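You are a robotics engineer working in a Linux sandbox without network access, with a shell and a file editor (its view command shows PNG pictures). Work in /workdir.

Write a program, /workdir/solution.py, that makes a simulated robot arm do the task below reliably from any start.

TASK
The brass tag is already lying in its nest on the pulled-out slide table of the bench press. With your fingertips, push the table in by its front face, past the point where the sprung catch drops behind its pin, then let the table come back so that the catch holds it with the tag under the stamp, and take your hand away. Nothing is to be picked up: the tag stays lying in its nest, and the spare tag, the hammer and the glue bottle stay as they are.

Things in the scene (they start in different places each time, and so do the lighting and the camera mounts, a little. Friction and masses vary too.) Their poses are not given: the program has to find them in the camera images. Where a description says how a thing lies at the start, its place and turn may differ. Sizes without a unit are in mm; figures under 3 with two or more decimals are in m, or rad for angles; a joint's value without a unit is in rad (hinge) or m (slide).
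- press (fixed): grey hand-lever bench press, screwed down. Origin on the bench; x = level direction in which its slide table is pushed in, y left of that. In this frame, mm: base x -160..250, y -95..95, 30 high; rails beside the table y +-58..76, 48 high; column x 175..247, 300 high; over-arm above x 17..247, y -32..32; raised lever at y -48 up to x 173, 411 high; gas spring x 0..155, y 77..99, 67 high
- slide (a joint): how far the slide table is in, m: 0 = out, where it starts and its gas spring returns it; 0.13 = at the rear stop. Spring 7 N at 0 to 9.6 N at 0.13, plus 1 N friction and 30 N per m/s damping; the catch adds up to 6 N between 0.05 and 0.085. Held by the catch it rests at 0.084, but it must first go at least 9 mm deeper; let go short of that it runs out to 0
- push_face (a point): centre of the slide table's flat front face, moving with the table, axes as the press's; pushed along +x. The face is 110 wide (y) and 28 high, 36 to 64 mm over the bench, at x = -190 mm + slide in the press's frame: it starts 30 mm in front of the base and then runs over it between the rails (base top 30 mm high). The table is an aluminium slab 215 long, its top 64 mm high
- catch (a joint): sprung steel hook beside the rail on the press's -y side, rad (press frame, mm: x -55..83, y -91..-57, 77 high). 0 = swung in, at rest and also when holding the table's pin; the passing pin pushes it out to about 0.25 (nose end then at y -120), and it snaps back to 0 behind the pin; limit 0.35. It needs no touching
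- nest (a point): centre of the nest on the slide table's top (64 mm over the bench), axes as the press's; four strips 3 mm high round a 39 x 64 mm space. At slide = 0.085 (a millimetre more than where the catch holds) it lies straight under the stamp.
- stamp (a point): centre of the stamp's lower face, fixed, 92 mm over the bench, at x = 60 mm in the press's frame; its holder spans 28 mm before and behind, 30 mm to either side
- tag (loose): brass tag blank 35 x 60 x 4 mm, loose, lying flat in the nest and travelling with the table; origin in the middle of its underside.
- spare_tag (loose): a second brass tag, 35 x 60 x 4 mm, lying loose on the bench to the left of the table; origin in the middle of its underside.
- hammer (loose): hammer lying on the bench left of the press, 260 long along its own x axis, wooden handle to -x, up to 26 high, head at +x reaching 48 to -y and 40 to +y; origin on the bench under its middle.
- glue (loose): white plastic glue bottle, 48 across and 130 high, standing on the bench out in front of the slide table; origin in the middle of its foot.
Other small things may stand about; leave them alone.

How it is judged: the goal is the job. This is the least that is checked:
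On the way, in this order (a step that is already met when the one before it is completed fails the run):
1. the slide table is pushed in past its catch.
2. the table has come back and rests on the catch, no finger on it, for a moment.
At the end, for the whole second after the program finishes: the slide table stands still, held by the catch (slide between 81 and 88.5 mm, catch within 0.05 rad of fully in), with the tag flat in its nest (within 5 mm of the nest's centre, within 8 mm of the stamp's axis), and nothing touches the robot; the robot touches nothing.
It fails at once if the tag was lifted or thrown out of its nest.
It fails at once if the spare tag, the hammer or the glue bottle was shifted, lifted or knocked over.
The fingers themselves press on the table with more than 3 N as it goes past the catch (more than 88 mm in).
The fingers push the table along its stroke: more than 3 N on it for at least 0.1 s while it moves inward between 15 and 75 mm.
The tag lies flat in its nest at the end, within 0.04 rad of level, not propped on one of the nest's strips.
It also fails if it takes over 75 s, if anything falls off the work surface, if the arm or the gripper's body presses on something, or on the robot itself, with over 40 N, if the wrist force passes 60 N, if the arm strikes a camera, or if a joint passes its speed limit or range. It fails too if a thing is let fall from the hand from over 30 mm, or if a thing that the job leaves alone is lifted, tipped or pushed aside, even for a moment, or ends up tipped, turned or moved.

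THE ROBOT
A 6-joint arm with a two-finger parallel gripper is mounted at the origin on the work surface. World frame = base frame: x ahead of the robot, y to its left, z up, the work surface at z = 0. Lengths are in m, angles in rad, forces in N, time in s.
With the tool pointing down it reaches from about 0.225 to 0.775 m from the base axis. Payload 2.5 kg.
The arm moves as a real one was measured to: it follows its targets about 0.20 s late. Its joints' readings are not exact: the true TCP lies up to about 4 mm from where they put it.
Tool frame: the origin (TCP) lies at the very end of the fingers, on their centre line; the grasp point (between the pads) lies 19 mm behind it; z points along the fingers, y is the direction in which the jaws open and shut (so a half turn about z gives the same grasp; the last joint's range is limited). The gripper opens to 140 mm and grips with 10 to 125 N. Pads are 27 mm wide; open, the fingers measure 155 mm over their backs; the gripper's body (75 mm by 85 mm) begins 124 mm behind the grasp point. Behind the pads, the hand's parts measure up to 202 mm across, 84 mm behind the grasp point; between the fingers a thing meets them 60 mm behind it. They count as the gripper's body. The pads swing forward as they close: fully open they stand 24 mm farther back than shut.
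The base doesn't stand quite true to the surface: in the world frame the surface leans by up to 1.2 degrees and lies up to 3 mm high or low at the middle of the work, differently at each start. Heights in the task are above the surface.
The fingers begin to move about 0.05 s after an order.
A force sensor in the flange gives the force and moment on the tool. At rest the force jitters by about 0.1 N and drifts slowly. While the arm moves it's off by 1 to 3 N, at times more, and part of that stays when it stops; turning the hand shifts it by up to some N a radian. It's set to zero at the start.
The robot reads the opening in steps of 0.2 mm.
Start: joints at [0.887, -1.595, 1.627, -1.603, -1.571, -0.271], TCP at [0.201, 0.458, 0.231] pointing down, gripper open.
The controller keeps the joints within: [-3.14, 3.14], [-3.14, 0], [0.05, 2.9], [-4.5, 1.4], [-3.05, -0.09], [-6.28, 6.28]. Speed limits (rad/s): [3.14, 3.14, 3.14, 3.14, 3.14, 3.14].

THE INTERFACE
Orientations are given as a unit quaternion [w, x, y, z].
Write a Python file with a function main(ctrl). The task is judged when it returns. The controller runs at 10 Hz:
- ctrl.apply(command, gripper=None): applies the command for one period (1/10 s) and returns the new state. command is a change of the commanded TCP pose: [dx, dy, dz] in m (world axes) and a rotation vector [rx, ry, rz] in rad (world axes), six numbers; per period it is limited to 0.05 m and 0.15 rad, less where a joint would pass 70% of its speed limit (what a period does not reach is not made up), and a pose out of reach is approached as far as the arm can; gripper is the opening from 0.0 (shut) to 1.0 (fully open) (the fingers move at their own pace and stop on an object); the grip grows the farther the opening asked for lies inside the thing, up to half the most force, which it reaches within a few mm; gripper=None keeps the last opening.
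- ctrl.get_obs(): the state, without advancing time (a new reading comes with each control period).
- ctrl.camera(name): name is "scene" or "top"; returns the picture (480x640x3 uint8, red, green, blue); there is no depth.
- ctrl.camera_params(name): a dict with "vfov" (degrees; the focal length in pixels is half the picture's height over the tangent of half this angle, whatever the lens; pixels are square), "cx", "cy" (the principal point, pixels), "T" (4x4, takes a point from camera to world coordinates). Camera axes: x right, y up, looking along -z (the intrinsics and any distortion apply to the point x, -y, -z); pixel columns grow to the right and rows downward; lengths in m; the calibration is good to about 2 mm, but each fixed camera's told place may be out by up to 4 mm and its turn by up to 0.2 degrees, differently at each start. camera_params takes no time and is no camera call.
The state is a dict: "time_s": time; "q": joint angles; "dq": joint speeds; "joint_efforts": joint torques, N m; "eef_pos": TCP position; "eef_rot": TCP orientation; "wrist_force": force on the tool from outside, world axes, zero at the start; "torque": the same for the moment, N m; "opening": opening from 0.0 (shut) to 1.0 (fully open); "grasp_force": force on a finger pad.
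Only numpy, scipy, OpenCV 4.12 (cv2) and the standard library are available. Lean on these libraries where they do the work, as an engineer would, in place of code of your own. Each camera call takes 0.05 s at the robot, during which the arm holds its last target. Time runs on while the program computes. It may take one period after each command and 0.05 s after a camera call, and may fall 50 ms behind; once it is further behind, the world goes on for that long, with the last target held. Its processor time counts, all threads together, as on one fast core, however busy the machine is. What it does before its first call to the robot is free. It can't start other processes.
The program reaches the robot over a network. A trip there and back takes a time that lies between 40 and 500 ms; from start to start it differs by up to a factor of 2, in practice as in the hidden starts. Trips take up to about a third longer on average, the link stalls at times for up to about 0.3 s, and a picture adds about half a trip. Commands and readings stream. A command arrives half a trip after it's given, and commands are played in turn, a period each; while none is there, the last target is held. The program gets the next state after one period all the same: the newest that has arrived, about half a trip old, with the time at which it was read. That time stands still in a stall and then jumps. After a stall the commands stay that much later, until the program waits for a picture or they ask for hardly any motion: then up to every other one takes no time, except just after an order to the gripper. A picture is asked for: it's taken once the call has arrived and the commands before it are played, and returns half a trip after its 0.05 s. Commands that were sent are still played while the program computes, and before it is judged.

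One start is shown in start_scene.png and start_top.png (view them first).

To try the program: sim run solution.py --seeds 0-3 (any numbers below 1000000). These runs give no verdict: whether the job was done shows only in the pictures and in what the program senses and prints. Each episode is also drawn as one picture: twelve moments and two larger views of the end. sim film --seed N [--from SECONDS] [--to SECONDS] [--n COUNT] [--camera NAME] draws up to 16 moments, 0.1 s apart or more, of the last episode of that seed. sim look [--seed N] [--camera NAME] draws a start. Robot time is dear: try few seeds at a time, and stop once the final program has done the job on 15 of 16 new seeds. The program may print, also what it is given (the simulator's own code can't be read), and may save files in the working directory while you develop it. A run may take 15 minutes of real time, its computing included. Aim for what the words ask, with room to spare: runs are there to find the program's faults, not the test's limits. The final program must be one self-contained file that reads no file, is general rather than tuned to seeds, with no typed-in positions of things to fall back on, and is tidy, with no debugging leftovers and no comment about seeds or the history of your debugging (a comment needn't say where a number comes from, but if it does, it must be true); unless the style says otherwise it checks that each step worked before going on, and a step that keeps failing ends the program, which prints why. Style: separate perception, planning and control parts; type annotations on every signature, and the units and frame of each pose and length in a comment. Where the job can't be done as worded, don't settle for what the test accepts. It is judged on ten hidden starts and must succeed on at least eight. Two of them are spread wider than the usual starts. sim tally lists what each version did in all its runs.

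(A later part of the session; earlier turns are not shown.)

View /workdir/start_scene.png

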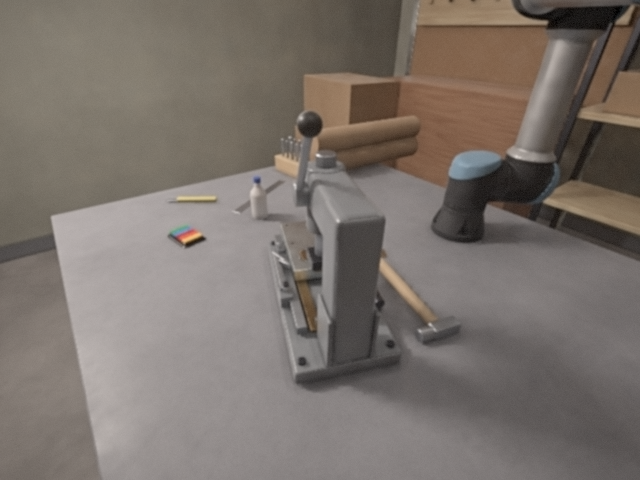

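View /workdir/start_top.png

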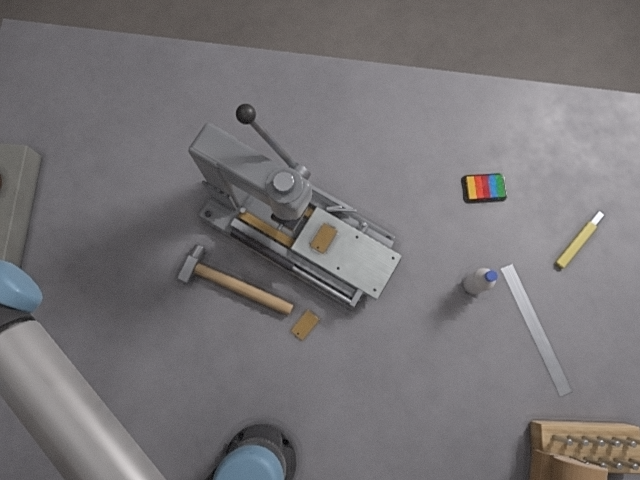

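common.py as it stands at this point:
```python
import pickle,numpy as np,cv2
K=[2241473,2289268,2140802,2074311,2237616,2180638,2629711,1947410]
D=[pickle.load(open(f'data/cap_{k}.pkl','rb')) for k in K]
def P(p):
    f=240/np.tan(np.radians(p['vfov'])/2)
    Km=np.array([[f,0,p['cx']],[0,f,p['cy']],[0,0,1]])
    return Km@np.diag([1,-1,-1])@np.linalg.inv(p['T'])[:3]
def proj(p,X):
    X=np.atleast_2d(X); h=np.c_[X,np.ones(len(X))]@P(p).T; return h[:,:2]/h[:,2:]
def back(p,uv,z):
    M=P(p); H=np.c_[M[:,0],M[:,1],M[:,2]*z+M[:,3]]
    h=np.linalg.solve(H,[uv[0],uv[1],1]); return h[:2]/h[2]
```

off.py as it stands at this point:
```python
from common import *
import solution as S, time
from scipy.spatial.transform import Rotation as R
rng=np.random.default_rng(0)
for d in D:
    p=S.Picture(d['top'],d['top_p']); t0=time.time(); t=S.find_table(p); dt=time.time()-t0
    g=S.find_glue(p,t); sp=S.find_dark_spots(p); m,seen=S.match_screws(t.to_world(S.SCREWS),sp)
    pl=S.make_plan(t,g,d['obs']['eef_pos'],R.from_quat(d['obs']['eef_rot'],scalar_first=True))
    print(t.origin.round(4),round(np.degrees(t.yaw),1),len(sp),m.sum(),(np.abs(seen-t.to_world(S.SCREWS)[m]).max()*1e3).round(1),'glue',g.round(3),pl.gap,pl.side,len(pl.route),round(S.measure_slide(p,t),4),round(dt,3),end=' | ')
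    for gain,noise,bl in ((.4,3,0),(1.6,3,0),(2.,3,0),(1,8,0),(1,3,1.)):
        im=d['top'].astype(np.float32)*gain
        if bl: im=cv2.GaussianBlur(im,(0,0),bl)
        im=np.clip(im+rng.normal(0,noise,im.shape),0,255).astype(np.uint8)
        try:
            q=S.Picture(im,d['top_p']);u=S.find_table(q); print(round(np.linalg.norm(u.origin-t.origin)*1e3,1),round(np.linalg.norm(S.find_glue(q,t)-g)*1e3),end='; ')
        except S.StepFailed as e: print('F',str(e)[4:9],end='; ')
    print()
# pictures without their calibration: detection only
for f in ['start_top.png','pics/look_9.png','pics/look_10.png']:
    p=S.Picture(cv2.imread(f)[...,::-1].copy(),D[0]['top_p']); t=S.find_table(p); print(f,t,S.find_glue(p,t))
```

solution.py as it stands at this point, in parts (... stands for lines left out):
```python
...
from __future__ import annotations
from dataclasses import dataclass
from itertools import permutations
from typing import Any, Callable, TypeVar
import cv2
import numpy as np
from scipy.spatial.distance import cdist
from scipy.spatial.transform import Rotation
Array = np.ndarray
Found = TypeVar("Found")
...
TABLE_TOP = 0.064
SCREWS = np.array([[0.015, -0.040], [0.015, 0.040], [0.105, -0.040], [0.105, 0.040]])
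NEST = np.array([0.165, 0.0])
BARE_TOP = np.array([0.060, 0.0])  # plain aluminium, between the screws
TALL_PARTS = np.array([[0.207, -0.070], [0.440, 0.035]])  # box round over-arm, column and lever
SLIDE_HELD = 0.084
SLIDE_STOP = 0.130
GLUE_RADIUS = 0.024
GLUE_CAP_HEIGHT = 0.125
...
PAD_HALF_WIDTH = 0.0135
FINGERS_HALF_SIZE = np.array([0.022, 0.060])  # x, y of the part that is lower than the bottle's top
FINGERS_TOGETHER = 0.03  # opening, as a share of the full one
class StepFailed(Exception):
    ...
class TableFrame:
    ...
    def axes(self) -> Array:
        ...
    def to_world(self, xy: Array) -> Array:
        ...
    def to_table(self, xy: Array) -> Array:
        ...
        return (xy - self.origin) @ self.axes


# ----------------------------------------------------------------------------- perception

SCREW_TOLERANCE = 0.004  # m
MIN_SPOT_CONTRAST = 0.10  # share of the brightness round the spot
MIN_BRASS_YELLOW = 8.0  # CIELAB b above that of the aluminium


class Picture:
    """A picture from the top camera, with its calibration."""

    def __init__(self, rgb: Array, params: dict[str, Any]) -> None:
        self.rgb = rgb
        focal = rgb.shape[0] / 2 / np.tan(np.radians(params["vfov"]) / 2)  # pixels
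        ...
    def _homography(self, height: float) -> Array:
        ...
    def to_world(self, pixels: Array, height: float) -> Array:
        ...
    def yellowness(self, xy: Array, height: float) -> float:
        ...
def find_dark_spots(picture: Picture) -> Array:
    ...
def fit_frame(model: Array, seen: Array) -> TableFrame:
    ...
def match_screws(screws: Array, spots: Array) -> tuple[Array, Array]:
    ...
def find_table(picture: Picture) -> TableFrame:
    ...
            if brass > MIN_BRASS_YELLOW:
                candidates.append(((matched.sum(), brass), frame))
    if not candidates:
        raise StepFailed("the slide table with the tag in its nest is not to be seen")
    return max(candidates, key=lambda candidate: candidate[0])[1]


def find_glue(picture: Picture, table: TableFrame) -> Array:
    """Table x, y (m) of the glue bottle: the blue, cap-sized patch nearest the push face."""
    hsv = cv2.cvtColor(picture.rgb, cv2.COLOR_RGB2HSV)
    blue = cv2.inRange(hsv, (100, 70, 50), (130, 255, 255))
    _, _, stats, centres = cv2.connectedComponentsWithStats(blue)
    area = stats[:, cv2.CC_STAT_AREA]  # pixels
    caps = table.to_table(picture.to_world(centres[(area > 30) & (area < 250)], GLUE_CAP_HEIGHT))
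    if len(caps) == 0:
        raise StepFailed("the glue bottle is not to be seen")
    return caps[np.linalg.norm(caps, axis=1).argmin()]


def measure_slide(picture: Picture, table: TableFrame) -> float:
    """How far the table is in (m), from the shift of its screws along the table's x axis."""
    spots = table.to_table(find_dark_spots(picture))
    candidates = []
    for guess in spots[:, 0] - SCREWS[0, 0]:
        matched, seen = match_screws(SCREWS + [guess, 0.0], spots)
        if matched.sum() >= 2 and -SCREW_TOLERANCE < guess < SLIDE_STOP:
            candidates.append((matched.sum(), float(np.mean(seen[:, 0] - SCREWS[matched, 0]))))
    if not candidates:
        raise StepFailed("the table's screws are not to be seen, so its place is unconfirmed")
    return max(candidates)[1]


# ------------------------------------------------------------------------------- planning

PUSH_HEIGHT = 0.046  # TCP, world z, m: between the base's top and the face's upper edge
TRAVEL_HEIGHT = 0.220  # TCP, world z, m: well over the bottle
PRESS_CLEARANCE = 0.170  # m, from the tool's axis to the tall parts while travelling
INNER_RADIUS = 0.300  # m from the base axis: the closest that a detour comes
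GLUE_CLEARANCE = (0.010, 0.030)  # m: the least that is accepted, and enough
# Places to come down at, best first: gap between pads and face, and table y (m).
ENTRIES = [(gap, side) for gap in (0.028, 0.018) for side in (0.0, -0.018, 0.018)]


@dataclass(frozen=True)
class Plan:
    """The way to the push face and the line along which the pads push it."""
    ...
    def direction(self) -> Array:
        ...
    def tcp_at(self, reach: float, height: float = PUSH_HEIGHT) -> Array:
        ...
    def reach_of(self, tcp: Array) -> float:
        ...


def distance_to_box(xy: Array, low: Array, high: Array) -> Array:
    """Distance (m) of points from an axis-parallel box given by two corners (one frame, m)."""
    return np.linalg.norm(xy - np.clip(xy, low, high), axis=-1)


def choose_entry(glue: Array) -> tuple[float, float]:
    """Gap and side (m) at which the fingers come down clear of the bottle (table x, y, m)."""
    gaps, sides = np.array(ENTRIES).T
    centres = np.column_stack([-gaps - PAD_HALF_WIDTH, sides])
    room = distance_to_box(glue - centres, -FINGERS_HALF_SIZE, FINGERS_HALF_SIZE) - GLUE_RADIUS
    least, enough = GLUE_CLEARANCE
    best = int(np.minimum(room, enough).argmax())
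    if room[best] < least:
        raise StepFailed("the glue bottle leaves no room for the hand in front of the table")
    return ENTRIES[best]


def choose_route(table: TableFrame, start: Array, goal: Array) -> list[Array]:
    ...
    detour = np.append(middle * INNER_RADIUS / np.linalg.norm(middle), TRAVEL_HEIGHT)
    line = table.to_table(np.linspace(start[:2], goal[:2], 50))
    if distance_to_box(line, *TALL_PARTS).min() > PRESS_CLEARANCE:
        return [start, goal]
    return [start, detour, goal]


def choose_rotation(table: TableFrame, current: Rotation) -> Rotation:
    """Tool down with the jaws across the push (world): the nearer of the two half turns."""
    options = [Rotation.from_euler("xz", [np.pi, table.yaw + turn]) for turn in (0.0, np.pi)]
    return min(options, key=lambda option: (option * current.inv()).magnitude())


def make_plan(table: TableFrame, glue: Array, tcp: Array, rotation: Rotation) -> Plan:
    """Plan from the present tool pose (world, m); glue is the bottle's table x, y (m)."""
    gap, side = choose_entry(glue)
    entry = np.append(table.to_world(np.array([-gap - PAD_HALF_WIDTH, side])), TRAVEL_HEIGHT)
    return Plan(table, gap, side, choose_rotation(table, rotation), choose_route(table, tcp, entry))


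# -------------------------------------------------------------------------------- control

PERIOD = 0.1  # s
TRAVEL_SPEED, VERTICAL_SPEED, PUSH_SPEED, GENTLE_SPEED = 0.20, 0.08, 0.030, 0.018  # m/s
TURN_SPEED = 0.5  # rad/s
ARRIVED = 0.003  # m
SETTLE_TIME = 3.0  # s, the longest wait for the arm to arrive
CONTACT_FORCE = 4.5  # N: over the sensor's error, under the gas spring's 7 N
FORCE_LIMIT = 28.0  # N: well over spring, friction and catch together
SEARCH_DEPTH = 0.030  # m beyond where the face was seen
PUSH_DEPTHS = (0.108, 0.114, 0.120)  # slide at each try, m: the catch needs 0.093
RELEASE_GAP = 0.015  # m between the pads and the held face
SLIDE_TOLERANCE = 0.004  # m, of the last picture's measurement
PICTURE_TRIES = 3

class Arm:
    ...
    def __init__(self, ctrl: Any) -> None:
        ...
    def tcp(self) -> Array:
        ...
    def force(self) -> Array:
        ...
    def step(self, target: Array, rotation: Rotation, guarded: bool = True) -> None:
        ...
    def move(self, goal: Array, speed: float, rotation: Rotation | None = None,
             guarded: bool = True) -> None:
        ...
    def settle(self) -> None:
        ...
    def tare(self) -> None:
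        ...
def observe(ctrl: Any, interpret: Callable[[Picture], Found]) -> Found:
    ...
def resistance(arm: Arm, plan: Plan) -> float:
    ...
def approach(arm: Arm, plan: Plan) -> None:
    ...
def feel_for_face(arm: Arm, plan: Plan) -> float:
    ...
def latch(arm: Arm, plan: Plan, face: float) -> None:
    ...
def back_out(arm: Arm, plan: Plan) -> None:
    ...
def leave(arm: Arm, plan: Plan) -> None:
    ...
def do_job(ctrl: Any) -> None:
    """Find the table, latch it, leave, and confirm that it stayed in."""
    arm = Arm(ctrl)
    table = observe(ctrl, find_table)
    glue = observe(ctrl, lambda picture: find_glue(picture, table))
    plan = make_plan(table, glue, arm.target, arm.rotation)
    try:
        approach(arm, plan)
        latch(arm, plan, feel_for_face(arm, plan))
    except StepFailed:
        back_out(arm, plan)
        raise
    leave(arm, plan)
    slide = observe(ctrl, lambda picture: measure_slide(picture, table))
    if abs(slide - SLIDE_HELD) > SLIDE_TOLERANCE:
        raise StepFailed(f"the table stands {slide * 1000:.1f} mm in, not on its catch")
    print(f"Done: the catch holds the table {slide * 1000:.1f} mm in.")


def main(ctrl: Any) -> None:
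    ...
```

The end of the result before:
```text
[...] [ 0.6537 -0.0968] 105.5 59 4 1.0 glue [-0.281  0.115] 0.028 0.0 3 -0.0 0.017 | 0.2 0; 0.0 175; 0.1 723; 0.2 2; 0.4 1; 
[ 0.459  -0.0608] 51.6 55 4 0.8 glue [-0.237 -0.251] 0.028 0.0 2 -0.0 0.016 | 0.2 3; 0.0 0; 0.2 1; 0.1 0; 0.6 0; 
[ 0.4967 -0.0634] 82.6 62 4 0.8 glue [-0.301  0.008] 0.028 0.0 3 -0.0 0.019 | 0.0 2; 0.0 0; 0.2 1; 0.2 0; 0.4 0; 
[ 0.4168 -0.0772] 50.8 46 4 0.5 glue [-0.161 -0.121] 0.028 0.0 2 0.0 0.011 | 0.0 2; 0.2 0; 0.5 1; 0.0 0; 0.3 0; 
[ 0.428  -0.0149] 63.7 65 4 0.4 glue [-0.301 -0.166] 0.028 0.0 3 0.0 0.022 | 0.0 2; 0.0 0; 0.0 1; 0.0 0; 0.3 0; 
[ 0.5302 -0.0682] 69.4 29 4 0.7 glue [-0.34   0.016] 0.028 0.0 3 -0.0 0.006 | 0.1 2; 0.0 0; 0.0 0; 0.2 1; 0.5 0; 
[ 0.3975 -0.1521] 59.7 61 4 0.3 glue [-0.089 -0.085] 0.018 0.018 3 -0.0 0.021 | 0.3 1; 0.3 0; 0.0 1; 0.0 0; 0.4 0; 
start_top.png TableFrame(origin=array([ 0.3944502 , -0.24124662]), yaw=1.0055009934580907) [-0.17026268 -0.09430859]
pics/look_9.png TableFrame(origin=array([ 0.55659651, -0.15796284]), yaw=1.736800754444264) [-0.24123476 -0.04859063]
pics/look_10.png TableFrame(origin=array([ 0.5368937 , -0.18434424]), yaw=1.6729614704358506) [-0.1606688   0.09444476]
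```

```bash
cd /workdir; cat > mk.sh <<'E'
# builds a logging copy of the solution
sed 's/^def main(/def _main(/' solution.py > logged.py
cat >> logged.py <<'P'

class _Log:
    def __init__(s,c): s.c=c; s.L=[]; s.I=[]
    def get_obs(s): return s.c.get_obs()
    def camera(s,n):
        i=s.c.camera(n); s.I.append(i); return i
    def camera_params(s,n): return s.c.camera_params(n)
    def apply(s,c,g=None):
        o=s.c.apply(c,g); s.L.append((c,o)); return o
_mp=make_plan; _ff=feel_for_face; _G={}
def make_plan(t,g,*a):
    p=_mp(t,g,*a); _G.update(origin=t.origin,yaw=t.yaw); print('table',t.origin.round(3),round(np.degrees(t.yaw)),'glue',g.round(3),p.gap,p.side,len(p.route)); return p
def feel_for_face(a,p):
    f=_ff(a,p); _G['face']=f; print('face %.1f mm'%(f*1e3)); return f
def main(ctrl):
    import pickle
    l=_Log(ctrl)
    try: _main(l)
    finally:
        p=ctrl.camera_params('top'); k=int(abs(p['T'][0][3])*1e7); print(k)
        pickle.dump(dict(L=l.L,I=l.I,p=p,**_G),open(f'data/run_{k}.pkl','wb'))
P
E
sh mk.sh; sim run logged.py --seeds 7; sim run logged.py --seeds 1
```

```text
seed 7: ran (26.12 s, 0.11 s of it while the program computed)
  peaks (forces smoothed over 0.04 s; joint_speed as a share of its limit): {'wrist_N': 16.67, 'joint_speed': 0.27}
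  printed:
    table [ 0.397 -0.152] 60 glue [-0.089 -0.085] 0.018 0.018 3
    face 1.6 mm
    Pushed 108 mm: 10.6 N there, -0.3 N after backing off.
    Done: the catch holds the table 84.6 mm in.
    1947410
seed 7 drawn, picture: /workdir/pics/film_9_7.png
1 run
seed 1: ran (27.32 s, 0.1 s of it while the program computed)
  peaks (forces smoothed over 0.04 s; joint_speed as a share of its limit): {'wrist_N': 12.8, 'joint_speed': 0.43}
  printed:
    table [ 0.654 -0.097] 106 glue [-0.281  0.115] 0.028 0.0 3
    face -8.4 mm
    Pushed 108 mm: 9.8 N there, -0.3 N after backing off.
    Done: the catch holds the table 84.5 mm in.
    2289268
seed 1 drawn, picture: /workdir/pics/film_10_1.png
1 run
```

View /workdir/pics/film_9_7.png

View /workdir/pics/film_10_1.png

```bash
cd /workdir; cat > plot.py <<'E'
import pickle,sys,numpy as np,cv2
ims=[]
for k in sys.argv[1:]:
    d=pickle.load(open(f'data/run_{k}.pkl','rb')); ax=np.array([np.cos(d['yaw']),np.sin(d['yaw']),0]); ay=np.cross([0,0,1],ax)
    P=np.array([o['eef_pos'] for c,o in d['L']]); F=np.array([o['wrist_force'] for c,o in d['L']])
    m=P[:,2]<.05; x=((P[m]-np.r_[d['origin'],0])@ax+.0135-d.get('face',0))*1e3; Fm=F[m]-F[m][8]
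    im=np.full((320,640,3),255,np.uint8); X=lambda x:(x+45)*3.8; Y=lambda f:240-f*12
    for v in (0,50,84,93,130): cv2.line(im,(int(X(v)),0),(int(X(v)),320),(200,200,200))
    for v in (0,4.5,10): cv2.line(im,(0,int(Y(v))),(640,int(Y(v))),(200,200,200))
    for a,c in ((ay,(0,180,0)),(np.array([0,0,1]),(255,0,0)),(-ax,(0,0,255))):
        cv2.polylines(im,[np.c_[X(x),Y(Fm@a)].astype(np.int32)],False,c,1,cv2.LINE_AA)
    cv2.putText(im,k+' free max %.1f'%np.linalg.norm(F[~m],axis=1).max(),(5,15),0,.5,(0,0,0)); ims.append(im)
while len(ims)%2: ims.append(ims[0]*0)
cv2.imwrite('m.png',np.vstack([np.hstack(ims[i:i+2]) for i in range(0,len(ims),2)]))
E
python3 plot.py 1947410 2289268
```

View /workdir/m.png

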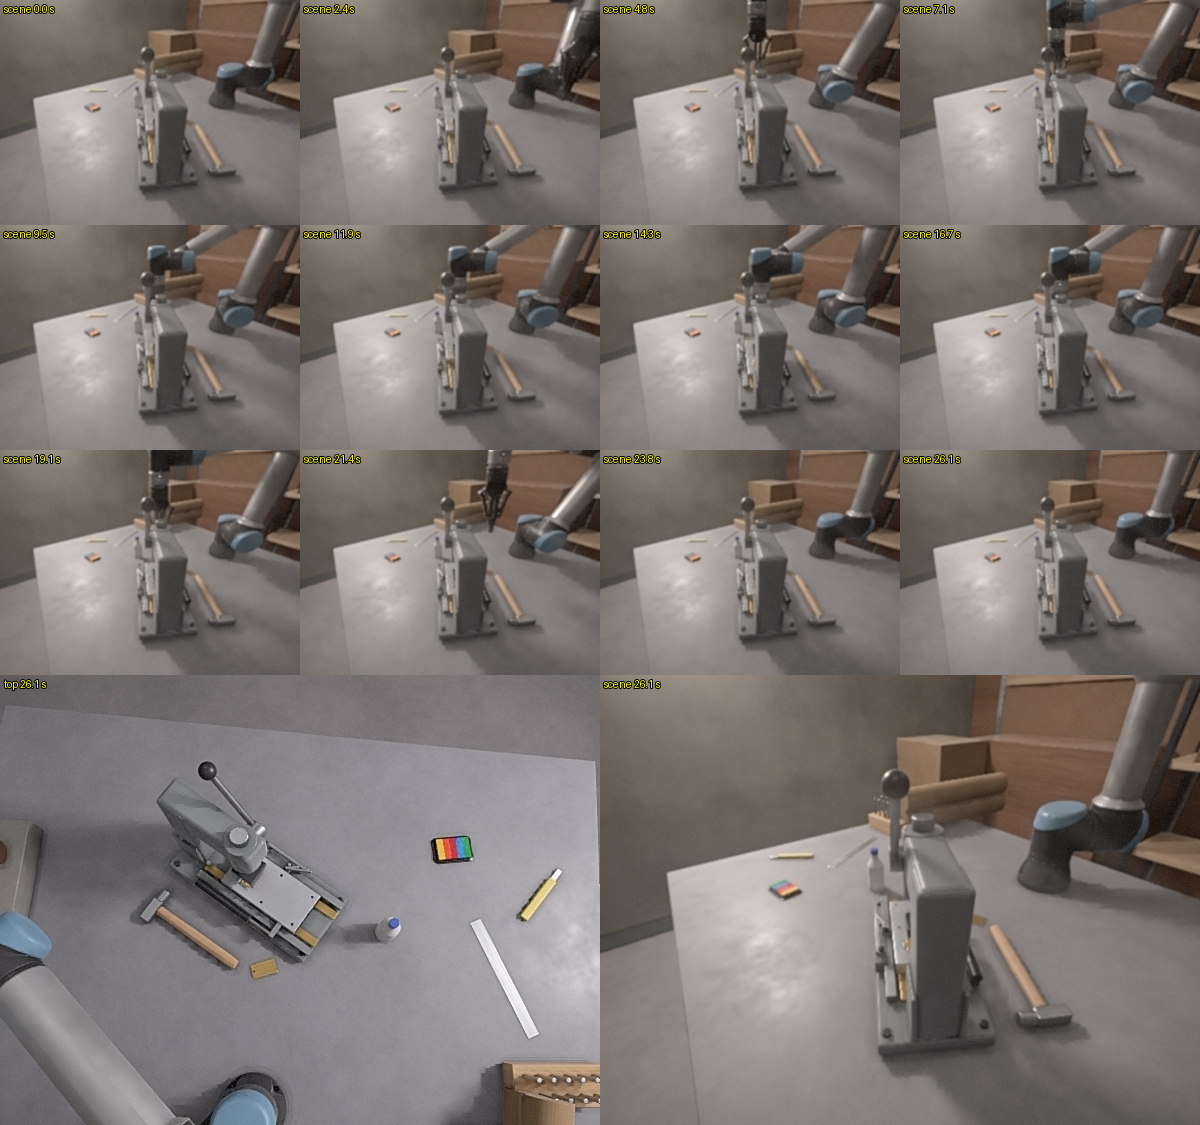

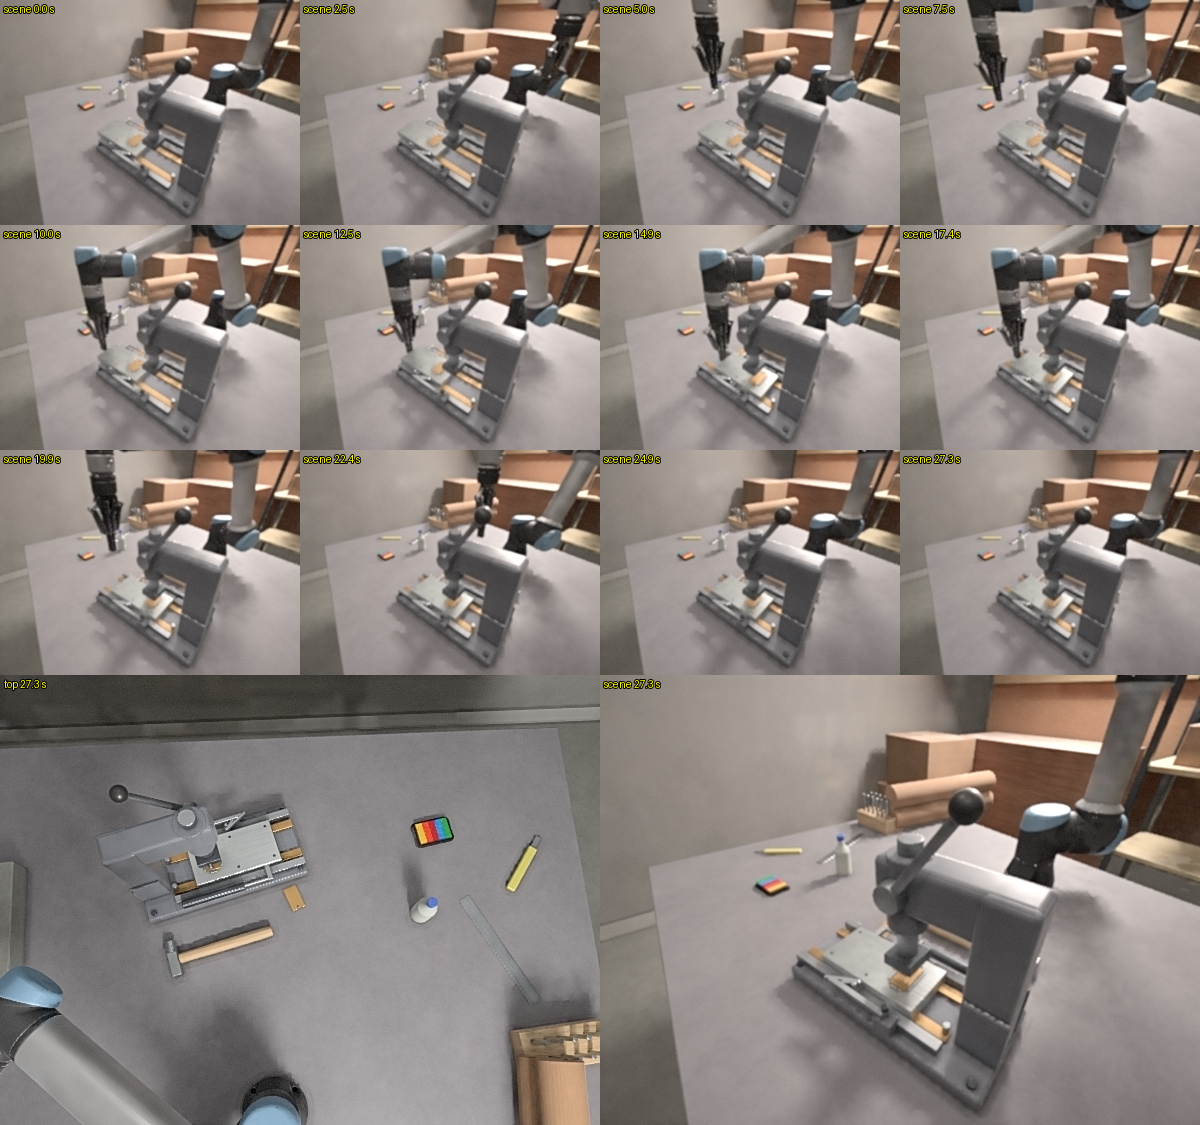

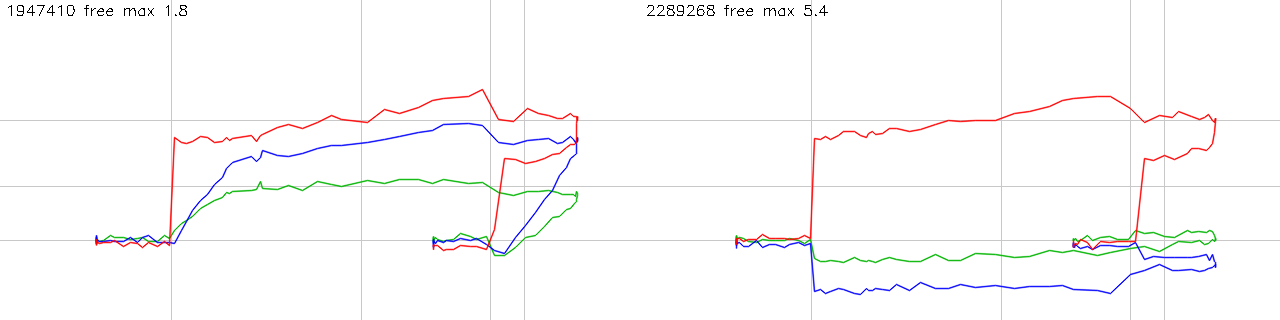

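```bash
cd /workdir; mkdir -p looks; time (for s in $(seq 100 159); do f=$(sim look --seed $s --camera top | awk '{print $2}'); mv $f looks/$s.png; done); cat > off2.py <<'E'
from common import *
import solution as S,glob
T=[]
for f in sorted(glob.glob('looks/*.png')):
    im=cv2.imread(f)[...,::-1].copy(); p=S.Picture(im,D[3]['top_p'])
    try:
        t=S.find_table(p); g=S.find_glue(p,t); sp=S.find_dark_spots(p); m,_=S.match_screws(t.to_world(S.SCREWS),sp)
        b=p.yellowness(t.to_world(S.NEST),.064)-p.yellowness(t.to_world(S.BARE_TOP),.064)
        print(f,t.origin.round(2),round(np.degrees(t.yaw)),m.sum(),len(sp),b,g.round(3),S.choose_entry(g))
        for q in proj(D[3]['top_p'],np.c_[t.to_world(np.array([[0,-.055],[0,.055],[.215,.055],[.215,-.055]])),[.064]*4])[None]: cv2.polylines(im,[q.round().astype(np.int32)],True,(255,0,0),2)
        cv2.circle(im,tuple(proj(D[3]['top_p'],np.r_[t.to_world(g),.125])[0].round().astype(int)),14,(0,255,0),2)
    except S.StepFailed as e: print(f,e)
    T.append(cv2.resize(im[80:360,150:550,::-1],None,fx=.5,fy=.5,interpolation=cv2.INTER_AREA))
cv2.imwrite('m.png',np.vstack([np.hstack(T[i:i+10]) for i in range(0,60,10)]))
E
python3 off2.py
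```

View /workdir/m.png

```text
looks/100.png [0.43 0.06] 52 4 33 32.0 [-0.268 -0.313] (0.028, 0.0)
looks/101.png [ 0.55 -0.05] 84 4 60 33.0 [-0.358  0.025] (0.028, 0.0)
looks/102.png [ 0.39 -0.15] 67 4 34 35.0 [-0.143 -0.211] (0.028, 0.0)
looks/103.png [ 0.6  -0.19] 102 4 70 34.0 [-0.19  -0.002] (0.028, 0.0)
looks/104.png [ 0.42 -0.04] 55 4 60 35.0 [-0.226 -0.151] (0.028, 0.0)
looks/105.png [ 0.53 -0.08] 77 4 64 31.0 [-0.324 -0.025] (0.028, 0.0)
looks/106.png [ 0.46 -0.26] 74 4 65 37.0 [-0.122 -0.027] (0.028, 0.0)
looks/107.png [ 0.54 -0.03] 94 4 35 27.0 [-0.336 -0.059] (0.028, 0.0)
looks/108.png [ 0.47 -0.  ] 66 4 66 32.0 [-0.326 -0.264] (0.028, 0.0)
looks/109.png [0.45 0.07] 74 4 67 30.0 [-0.309 -0.142] (0.028, 0.0)
looks/110.png [ 0.45 -0.03] 78 4 71 29.0 [-0.35  -0.068] (0.028, 0.0)
looks/111.png [ 0.52 -0.03] 94 4 42 36.0 [-0.334 -0.087] (0.028, 0.0)
looks/112.png [ 0.43 -0.  ] 45 4 51 29.0 [-0.238 -0.239] (0.028, 0.0)
looks/113.png [ 0.58 -0.24] 82 4 42 34.0 [-0.128  0.078] (0.028, 0.0)
looks/114.png [ 0.53 -0.23] 90 4 37 35.0 [-0.175 -0.099] (0.028, 0.0)
looks/115.png [0.59 0.01] 98 4 41 33.0 [-0.337  0.173] (0.028, 0.0)
looks/116.png [ 0.71 -0.12] 109 4 51 28.0 [-0.237  0.208] (0.028, 0.0)
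looks/117.png [ 0.41 -0.1 ] 71 4 58 36.0 [-0.318 -0.13 ] (0.028, 0.0)
looks/118.png [ 0.44 -0.01] 59 4 51 29.0 [-0.294 -0.225] (0.028, 0.0)
looks/119.png [ 0.51 -0.14] 56 4 55 31.0 [-0.164 -0.249] (0.028, 0.0)
looks/120.png [ 0.52 -0.06] 94 4 44 38.0 [-0.313 -0.094] (0.028, 0.0)
looks/121.png [ 0.56 -0.11] 86 4 34 22.0 [-0.254  0.041] (0.028, 0.0)
looks/122.png [ 0.47 -0.05] 61 4 36 26.0 [-0.299 -0.147] (0.028, 0.0)
looks/123.png [ 0.49 -0.07] 61 4 45 36.0 [-0.207 -0.18 ] (0.028, 0.0)
looks/124.png [ 0.56 -0.12] 95 4 51 34.0 [-0.26   0.117] (0.028, 0.0)
looks/125.png [ 0.51 -0.1 ] 61 4 35 25.0 [-0.281 -0.145] (0.028, 0.0)
looks/126.png [0.6  0.07] 110 4 62 34.0 [-0.32   0.306] (0.028, 0.0)
looks/127.png [ 0.5  -0.02] 107 4 47 26.0 [-0.303  0.16 ] (0.028, 0.0)
looks/128.png [0.52 0.02] 73 4 52 31.0 [-0.362 -0.097] (0.028, 0.0)
looks/129.png [ 0.55 -0.08] 101 4 66 31.0 [-0.255  0.165] (0.028, 0.0)
looks/130.png [ 0.41 -0.25] 72 4 54 34.0 [-0.129 -0.064] (0.028, 0.0)
looks/131.png [ 0.46 -0.13] 49 4 57 33.0 [-0.223 -0.213] (0.028, 0.0)
looks/132.png [ 0.58 -0.11] 105 4 62 35.0 [-0.217  0.17 ] (0.028, 0.0)
looks/133.png [ 0.52 -0.1 ] 77 4 39 28.0 [-0.282  0.037] (0.028, 0.0)
looks/134.png [ 0.56 -0.12] 101 4 63 31.0 [-0.222  0.103] (0.028, 0.0)
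looks/135.png [ 0.66 -0.06] 111 4 36 27.0 [-0.23   0.187] (0.028, 0.0)
looks/136.png [ 0.52 -0.11] 71 4 53 30.0 [-0.259 -0.076] (0.028, 0.0)
looks/137.png [ 0.5  -0.26] 87 4 63 35.0 [-0.162  0.012] (0.028, 0.0)
looks/138.png [ 0.65 -0.14] 108 4 29 24.0 [-0.098  0.201] (0.028, 0.0)
looks/139.png [ 0.46 -0.09] 50 4 41 27.0 [-0.167 -0.195] (0.028, 0.0)
looks/140.png [0.41 0.02] 61 4 76 35.0 [-0.246 -0.367] (0.028, 0.0)
looks/141.png [0.41 0.07] 52 4 57 33.0 [-0.38  -0.236] (0.028, 0.0)
looks/142.png [ 0.67 -0.04] 108 4 56 34.0 [-0.323  0.143] (0.028, 0.0)
looks/143.png [ 0.53 -0.16] 89 4 27 25.0 [-0.245  0.042] (0.028, 0.0)
looks/144.png [ 0.41 -0.08] 59 4 49 29.0 [-0.22  -0.258] (0.028, 0.0)
looks/145.png [ 0.47 -0.03] 59 4 58 30.0 [-0.321 -0.231] (0.028, 0.0)
looks/146.png [ 0.44 -0.1 ] 76 4 38 32.0 [-0.259 -0.143] (0.028, 0.0)
looks/147.png [ 0.55 -0.  ] 82 4 68 39.0 [-0.378 -0.106] (0.028, 0.0)
looks/148.png [ 0.56 -0.15] 90 4 53 34.0 [-0.239 -0.033] (0.028, 0.0)
looks/149.png [ 0.49 -0.23] 91 4 49 37.0 [-0.125  0.06 ] (0.028, 0.0)
looks/150.png [ 0.43 -0.11] 69 4 50 35.0 [-0.24  -0.131] (0.028, 0.0)
looks/151.png [ 0.49 -0.18] 89 4 30 29.0 [-0.209  0.068] (0.028, 0.0)
looks/152.png [ 0.44 -0.08] 83 4 63 37.0 [-0.297 -0.109] (0.028, 0.0)
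looks/153.png [ 0.61 -0.01] 105 4 51 29.0 [-0.352  0.072] (0.028, 0.0)
looks/154.png [0.38 0.07] 62 4 55 33.0 [-0.347 -0.277] (0.028, 0.0)
looks/155.png [ 0.52 -0.07] 92 4 29 31.0 [-0.278  0.001] (0.028, 0.0)
looks/156.png [ 0.46 -0.1 ] 53 4 50 35.0 [-0.253 -0.205] (0.028, 0.0)
looks/157.png [ 0.44 -0.12] 66 4 50 34.0 [-0.145 -0.147] (0.028, 0.0)
looks/158.png [ 0.56 -0.06] 83 4 40 24.0 [-0.323 -0.071] (0.028, 0.0)
looks/159.png [ 0.44 -0.01] 60 4 49 29.0 [-0.271 -0.152] (0.028, 0.0)

real	1m31.223s
user	0m1.653s
sys	0m0.483s
```

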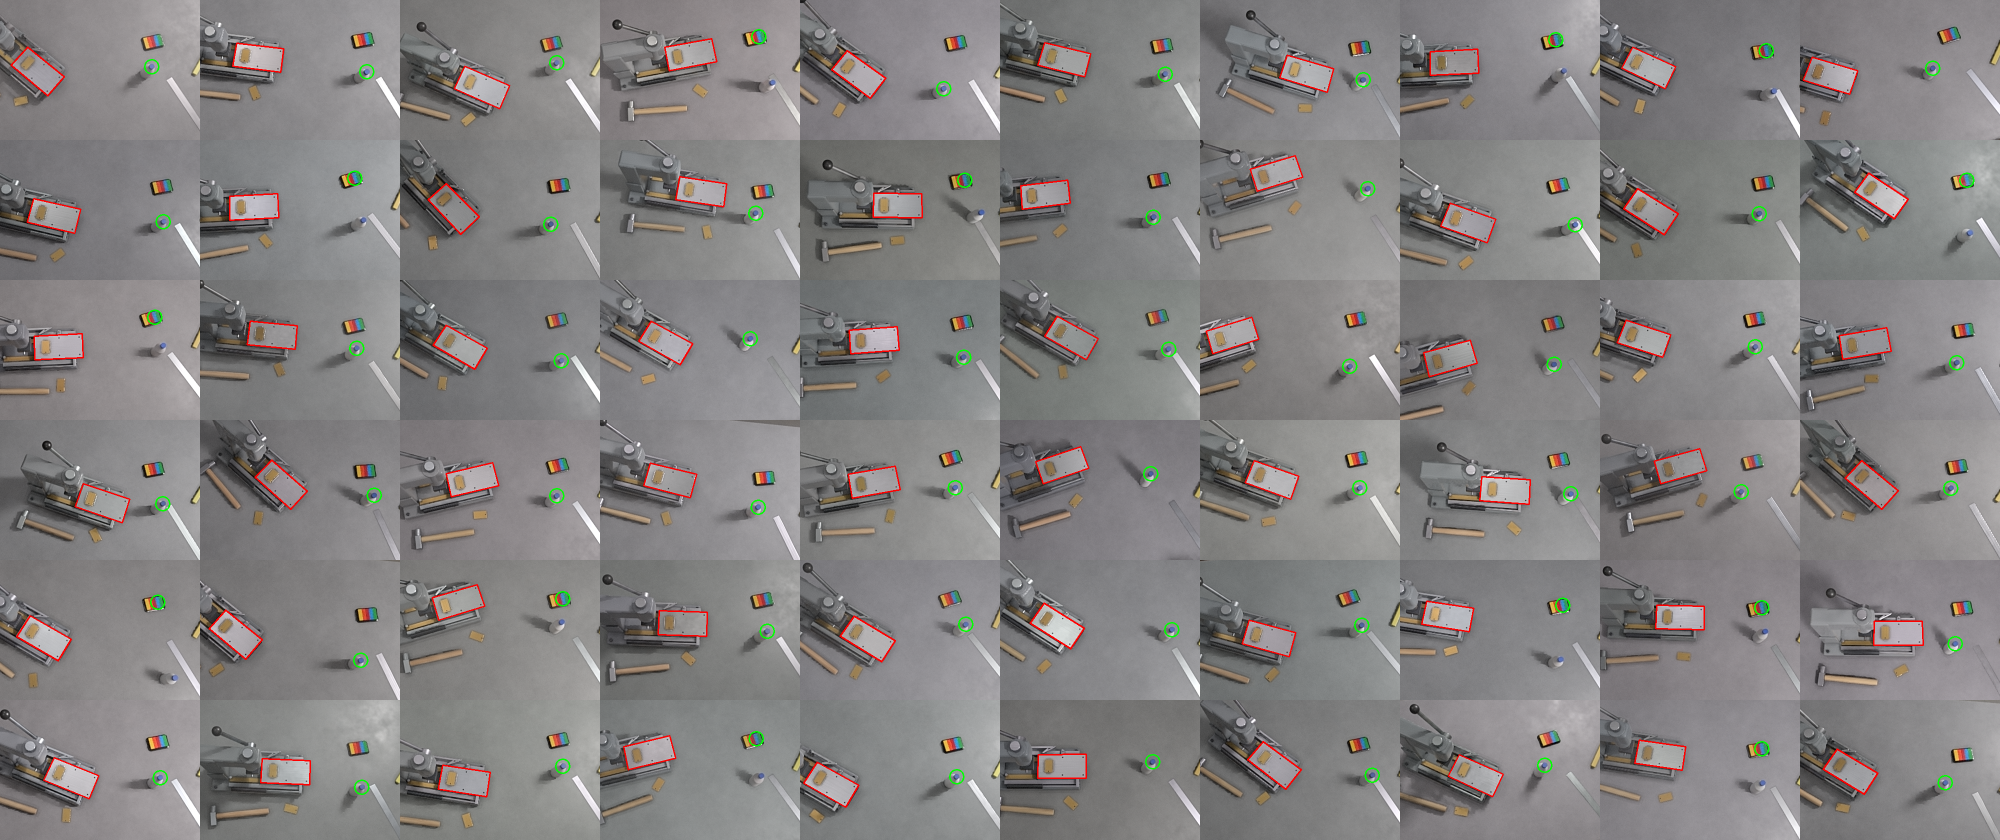

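```bash
cd /workdir; python3 - <<'E'
s=open('solution.py').read()
a=s.index('def find_glue'); b=s.index('def measure_slide')
s=s[:a]+'''def find_glue(picture: Picture) -> Array:
    """World x, y (m) of the glue bottle, from its cap: the roundest blue patch of that size."""
    hsv = cv2.cvtColor(picture.rgb, cv2.COLOR_RGB2HSV)
    blue = cv2.inRange(hsv, (105, 70, 50), (130, 255, 255))
    caps = []
    for outline in cv2.findContours(blue, cv2.RETR_EXTERNAL, cv2.CHAIN_APPROX_NONE)[0]:
        centre, radius = cv2.minEnclosingCircle(outline)  # pixels
        if CAP_RADIUS[0] < radius < CAP_RADIUS[1]:
            caps.append((cv2.contourArea(outline) / (np.pi * radius**2), centre))
    if not caps:
        raise StepFailed("the glue bottle is not to be seen")
    return picture.to_world(np.array([max(caps)[1]]), GLUE_CAP_HEIGHT)[0]


'''+s[b:]
s=s.replace("# CIELAB b above that of the aluminium\n","# CIELAB b above that of the aluminium\nCAP_RADIUS = (3.0, 9.0)  # pixels, least and most\n")
s=s.replace("glue = observe(ctrl, lambda picture: find_glue(picture, table))","glue = observe(ctrl, find_glue)")
s=s.replace('''glue is the bottle's table x, y (m)."""
    gap, side = choose_entry(glue)''','''glue is the bottle's world x, y (m)."""
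    gap, side = choose_entry(table.to_table(glue))''')
a=s.index('def choose_entry'); b=s.index('def choose_rotation')
s=s[:a]+'''def first_with_room(room: Array, clearance: tuple[float, float], obstacle: str) -> int:
    """Index of the first option with enough room (m), or else of the one with the most."""
    least, enough = clearance
    best = int(np.minimum(room, enough).argmax())
    if room[best] < least:
        raise StepFailed(f"{obstacle} leaves no room for the hand")
    return best


def choose_entry(glue: Array) -> tuple[float, float]:
    """Gap and side (m) at which the fingers come down clear of the bottle (table x, y, m)."""
    gaps, sides = np.array(ENTRIES).T
    centres = np.column_stack([-gaps - PAD_HALF_WIDTH, sides])
    room = distance_to_box(glue - centres, -FINGERS_HALF_SIZE, FINGERS_HALF_SIZE) - GLUE_RADIUS
    return ENTRIES[first_with_room(room, GLUE_CLEARANCE, "the glue bottle")]


def choose_route(table: TableFrame, start: Array, goal: Array) -> list[Array]:
    """TCP waypoints (world, m): straight if that clears the press, else a detour near the base."""
    drawn_in, halfway = (np.append(xy * INNER_RADIUS / np.linalg.norm(xy), TRAVEL_HEIGHT)
                         for xy in (start[:2], start[:2] + goal[:2]))
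    routes = [[start, goal], [start, halfway, goal], [start, drawn_in, halfway, goal]]
    room = []
    for route in routes:
        points = np.linspace(route[:-1], route[1:], 50)[..., :2]
        room.append(distance_to_box(table.to_table(points), *TALL_PARTS).min())
    return routes[first_with_room(np.array(room), PRESS_CLEARANCE, "the press")]


'''+s[b:]
s=s.replace('''PRESS_CLEARANCE = 0.170  # m, from the tool's axis to the tall parts while travelling
INNER_RADIUS = 0.300  # m from the base axis: the closest that a detour comes
GLUE_CLEARANCE = (0.010, 0.030)  # m: the least that is accepted, and enough
''','''INNER_RADIUS = 0.320  # of a detour's waypoints about the base axis, m
# Clearances as the least that is accepted and what is enough (m).
PRESS_CLEARANCE = (0.080, 0.170)  # from the tool's axis to the tall parts
GLUE_CLEARANCE = (0.005, 0.030)  # from the fingers to the bottle
''')
s=s.replace("= 0.20, 0.08, 0.030","= 0.15, 0.08, 0.030").replace("FORCE_LIMIT = 28.0","FORCE_LIMIT = 35.0")
open('solution.py','w').write(s)
E
sed -i 's/S.find_glue(p,t)/t.to_table(S.find_glue(p))/; s/S.find_glue(q,t)/t.to_table(S.find_glue(q))/; s/make_plan(t,g,/make_plan(t,t.to_world(g),/' off.py off2.py
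sed -i "s/'glue',g.round(3)/'glue',t.to_table(g).round(3)/" mk.sh
sed -i 's/S.choose_entry(g))/S.choose_entry(g),len(S.make_plan(t,t.to_world(g),D[0]["obs"]["eef_pos"],S.Rotation.identity()).route),S.distance_to_box(t.to_table(D[0]["obs"]["eef_pos"][:2]),*S.TALL_PARTS).round(2))/' off2.py
python3 off.py; python3 off2.py | awk '{print $1,$(NF-1),$NF}' | sort -k3 | head -8
```

View /workdir/m.png

```text
[ 0.4336 -0.1032] 46.7 60 4 0.4 glue [-0.147 -0.247] 0.028 0.0 2 0.0 0.107 | 0.1 2; 0.0 0; 0.2 3; 0.0 1; 0.7 0; 
[ 0.6537 -0.0968] 105.5 59 4 1.0 glue [-0.204  0.274] 0.028 0.0 3 -0.0 0.016 | 0.2 1; 0.0 1; 0.1 8; 0.2 1; 0.4 2; 
[ 0.459  -0.0608] 51.6 55 4 0.8 glue [-0.237 -0.25 ] 0.028 0.0 2 -0.0 0.014 | 0.2 4; 0.0 0; 0.2 0; 0.1 1; 0.6 1; 
[ 0.4967 -0.0634] 82.6 62 4 0.8 glue [-0.301  0.008] 0.028 0.0 3 -0.0 0.016 | 0.0 2; 0.0 1; 0.2 2; 0.2 1; 0.4 1; 
[ 0.4168 -0.0772] 50.8 46 4 0.5 glue [-0.161 -0.121] 0.028 0.0 2 0.0 0.009 | 0.0 2; 0.2 0; 0.5 1; 0.0 1; 0.3 0; 
[ 0.428  -0.0149] 63.7 65 4 0.4 glue [-0.301 -0.165] 0.028 0.0 3 0.0 0.019 | 0.0 1; 0.0 0; 0.0 1; 0.0 2; 0.3 0; 
[ 0.5302 -0.0682] 69.4 29 4 0.7 glue [-0.34   0.015] 0.028 0.0 3 -0.0 0.005 | 0.1 3; 0.0 0; 0.0 1; 0.2 1; 0.5 1; 
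[ 0.3975 -0.1521] 59.7 61 4 0.3 glue [-0.089 -0.085] 0.018 0.018 2 -0.0 0.017 | 0.3 1; 0.3 1; 0.0 1; 0.0 0; 0.4 1; 
start_top.png TableFrame(origin=array([ 0.3944502 , -0.24124662]), yaw=1.0055009934580907) [-0.17019948 -0.09445615]
pics/look_9.png TableFrame(origin=array([ 0.55659651, -0.15796284]), yaw=1.736800754444264) [-0.21132997  0.12964646]
pics/look_10.png TableFrame(origin=array([ 0.5368937 , -0.18434424]), yaw=1.6729614704358506) [-0.16032521  0.09420817]
looks/127.png 3 0.15
looks/126.png 3 0.22
looks/111.png 3 0.26
looks/129.png 3 0.26
looks/120.png 3 0.27
looks/153.png 3 0.27
looks/107.png 3 0.28
looks/132.png 3 0.28
```

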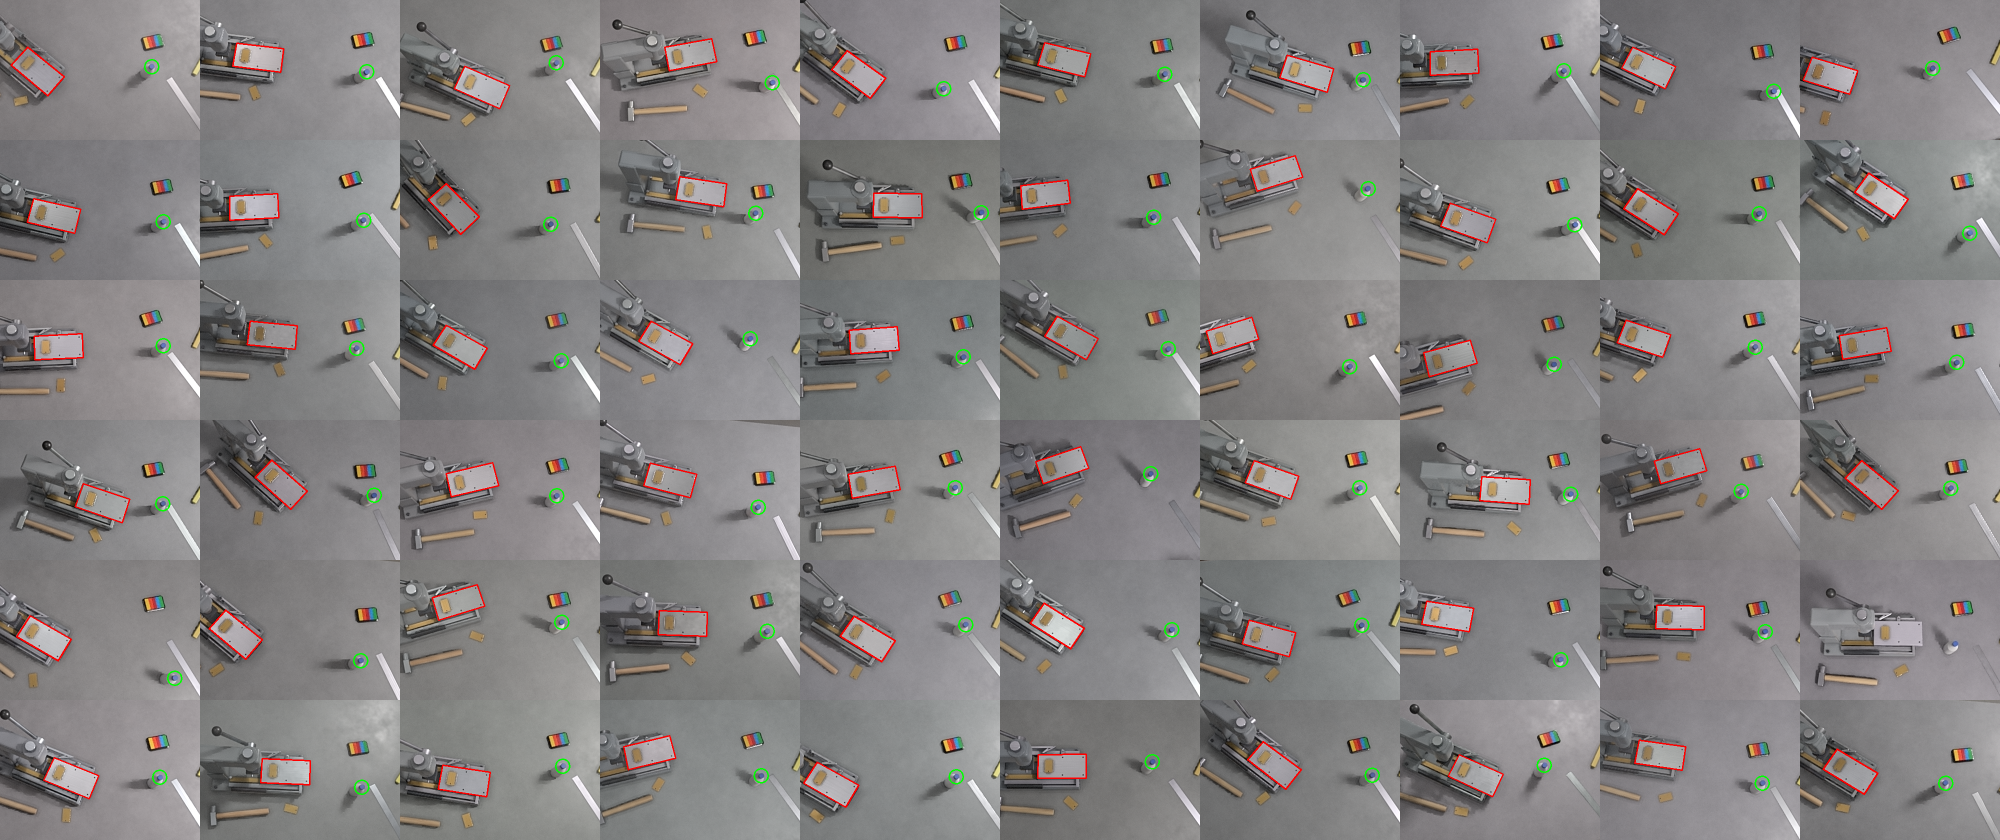

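```bash
cd /workdir; python3 - <<'E'
import cv2,numpy as np,glob
rows=[];T=[]
for f in sorted(glob.glob('looks/*.png')):
    im=cv2.imread(f); lab=cv2.cvtColor(cv2.GaussianBlur(im,(0,0),1),cv2.COLOR_BGR2LAB).astype(int); b=np.median(lab[...,2])-lab[...,2]
    r=b[195:330,360:520]; y,x=np.unravel_index(cv2.blur(r.astype(np.float32),(7,7)).argmax(),r.shape); y+=195;x+=360
    h=cv2.cvtColor(im,cv2.COLOR_BGR2HSV)[y-2:y+3,x-2:x+3].reshape(-1,3)
    rows.append((np.median(h,0)[1],f,np.median(h,0),b[y,x]))
    T.append(cv2.resize(im[y-20:y+20,x-20:x+20],None,fx=4,fy=4))
for r in sorted(rows,key=lambda r:r[0])[:6]: print(r)
print(min(r[3] for r in rows))
cv2.imwrite('m.png',np.vstack([np.hstack(T[i:i+10]) for i in range(0,60,10)]))
E
```

View /workdir/m.png

```text
(np.float64(6.0), 'looks/116.png', array([143.,   6., 160.]), np.float64(3.0))
(np.float64(10.0), 'looks/135.png', array([120.,  10., 124.]), np.float64(1.0))
(np.float64(87.0), 'looks/143.png', array([114.,  87., 170.]), np.float64(28.0))
(np.float64(91.0), 'looks/152.png', array([114.,  91., 186.]), np.float64(31.0))
(np.float64(103.0), 'looks/102.png', array([114., 103., 181.]), np.float64(34.0))
(np.float64(103.0), 'looks/140.png', array([114., 103., 193.]), np.float64(35.0))
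1.0
```

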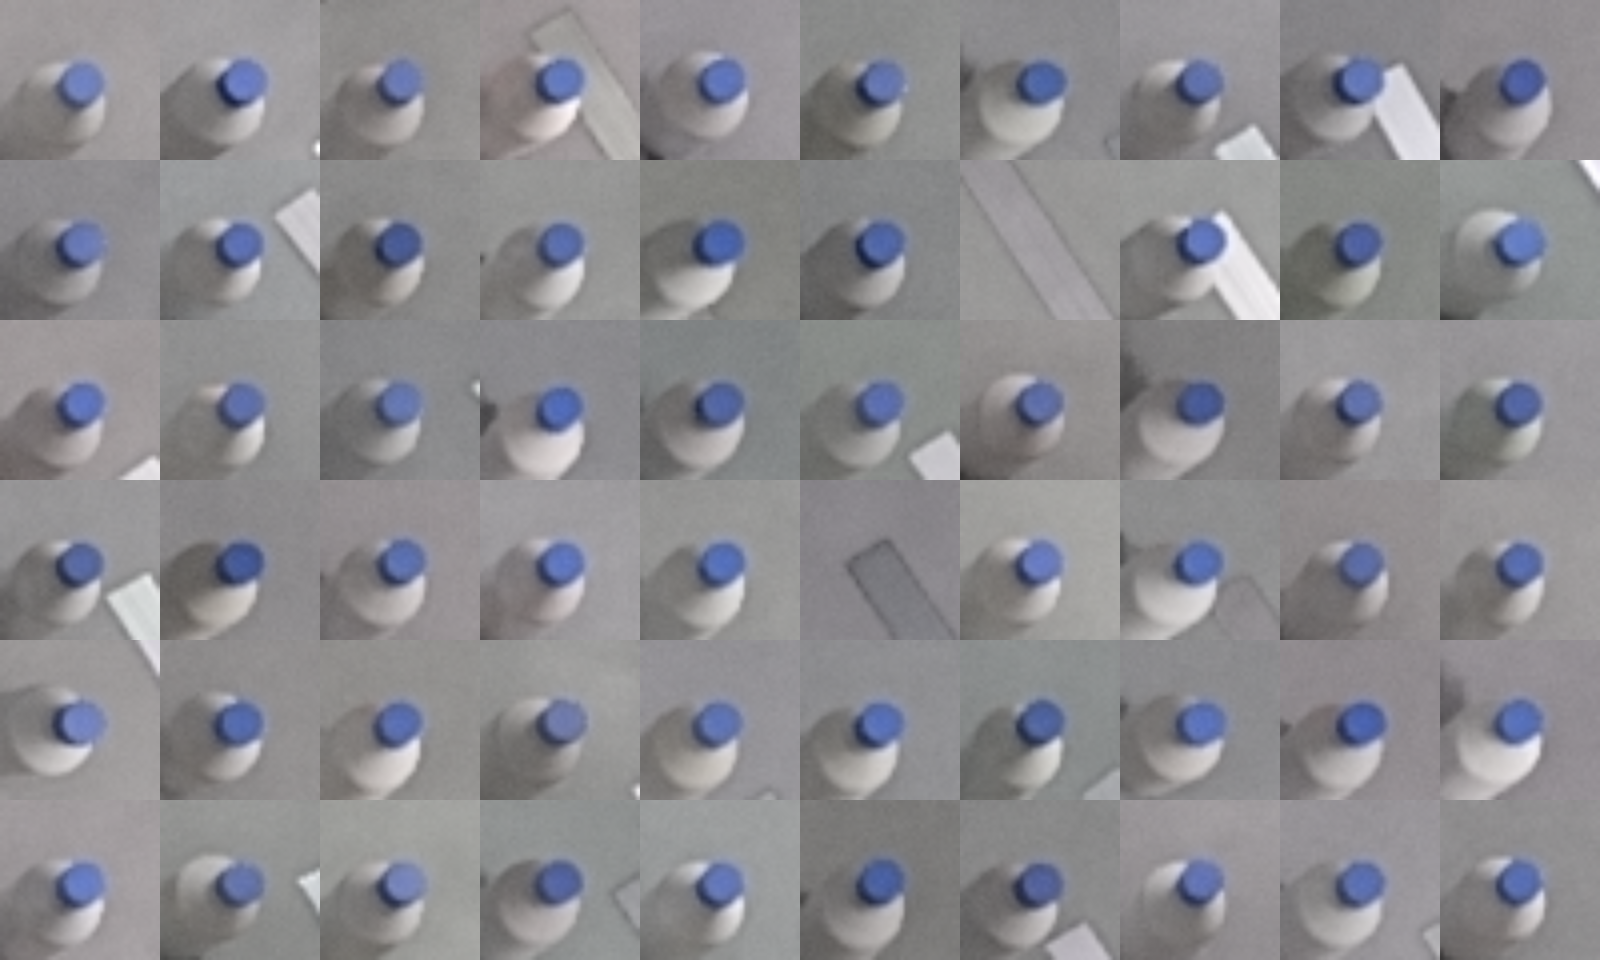

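```bash
cd /workdir; python3 off2.py | grep -E "149|not|room"; python3 - <<'E'
import cv2,numpy as np
im=cv2.imread('looks/149.png'); hsv=cv2.cvtColor(im,cv2.COLOR_BGR2HSV)
blue = cv2.inRange(hsv, (105, 70, 50), (130, 255, 255))
for o in cv2.findContours(blue, cv2.RETR_EXTERNAL, cv2.CHAIN_APPROX_NONE)[0]:
    c,r=cv2.minEnclosingCircle(o)
    if r>2: print(c,r,cv2.contourArea(o)/np.pi/r/r)
E
```

```text
looks/149.png the press leaves no room for the hand
(271.0, 449.5) 2.061652660369873 0.11233378408336615
(460.3461608886719, 247.57691955566406) 5.869731426239014 0.7760558068439836
(482.0, 174.5) 12.855060577392578 0.07512188540255739
```

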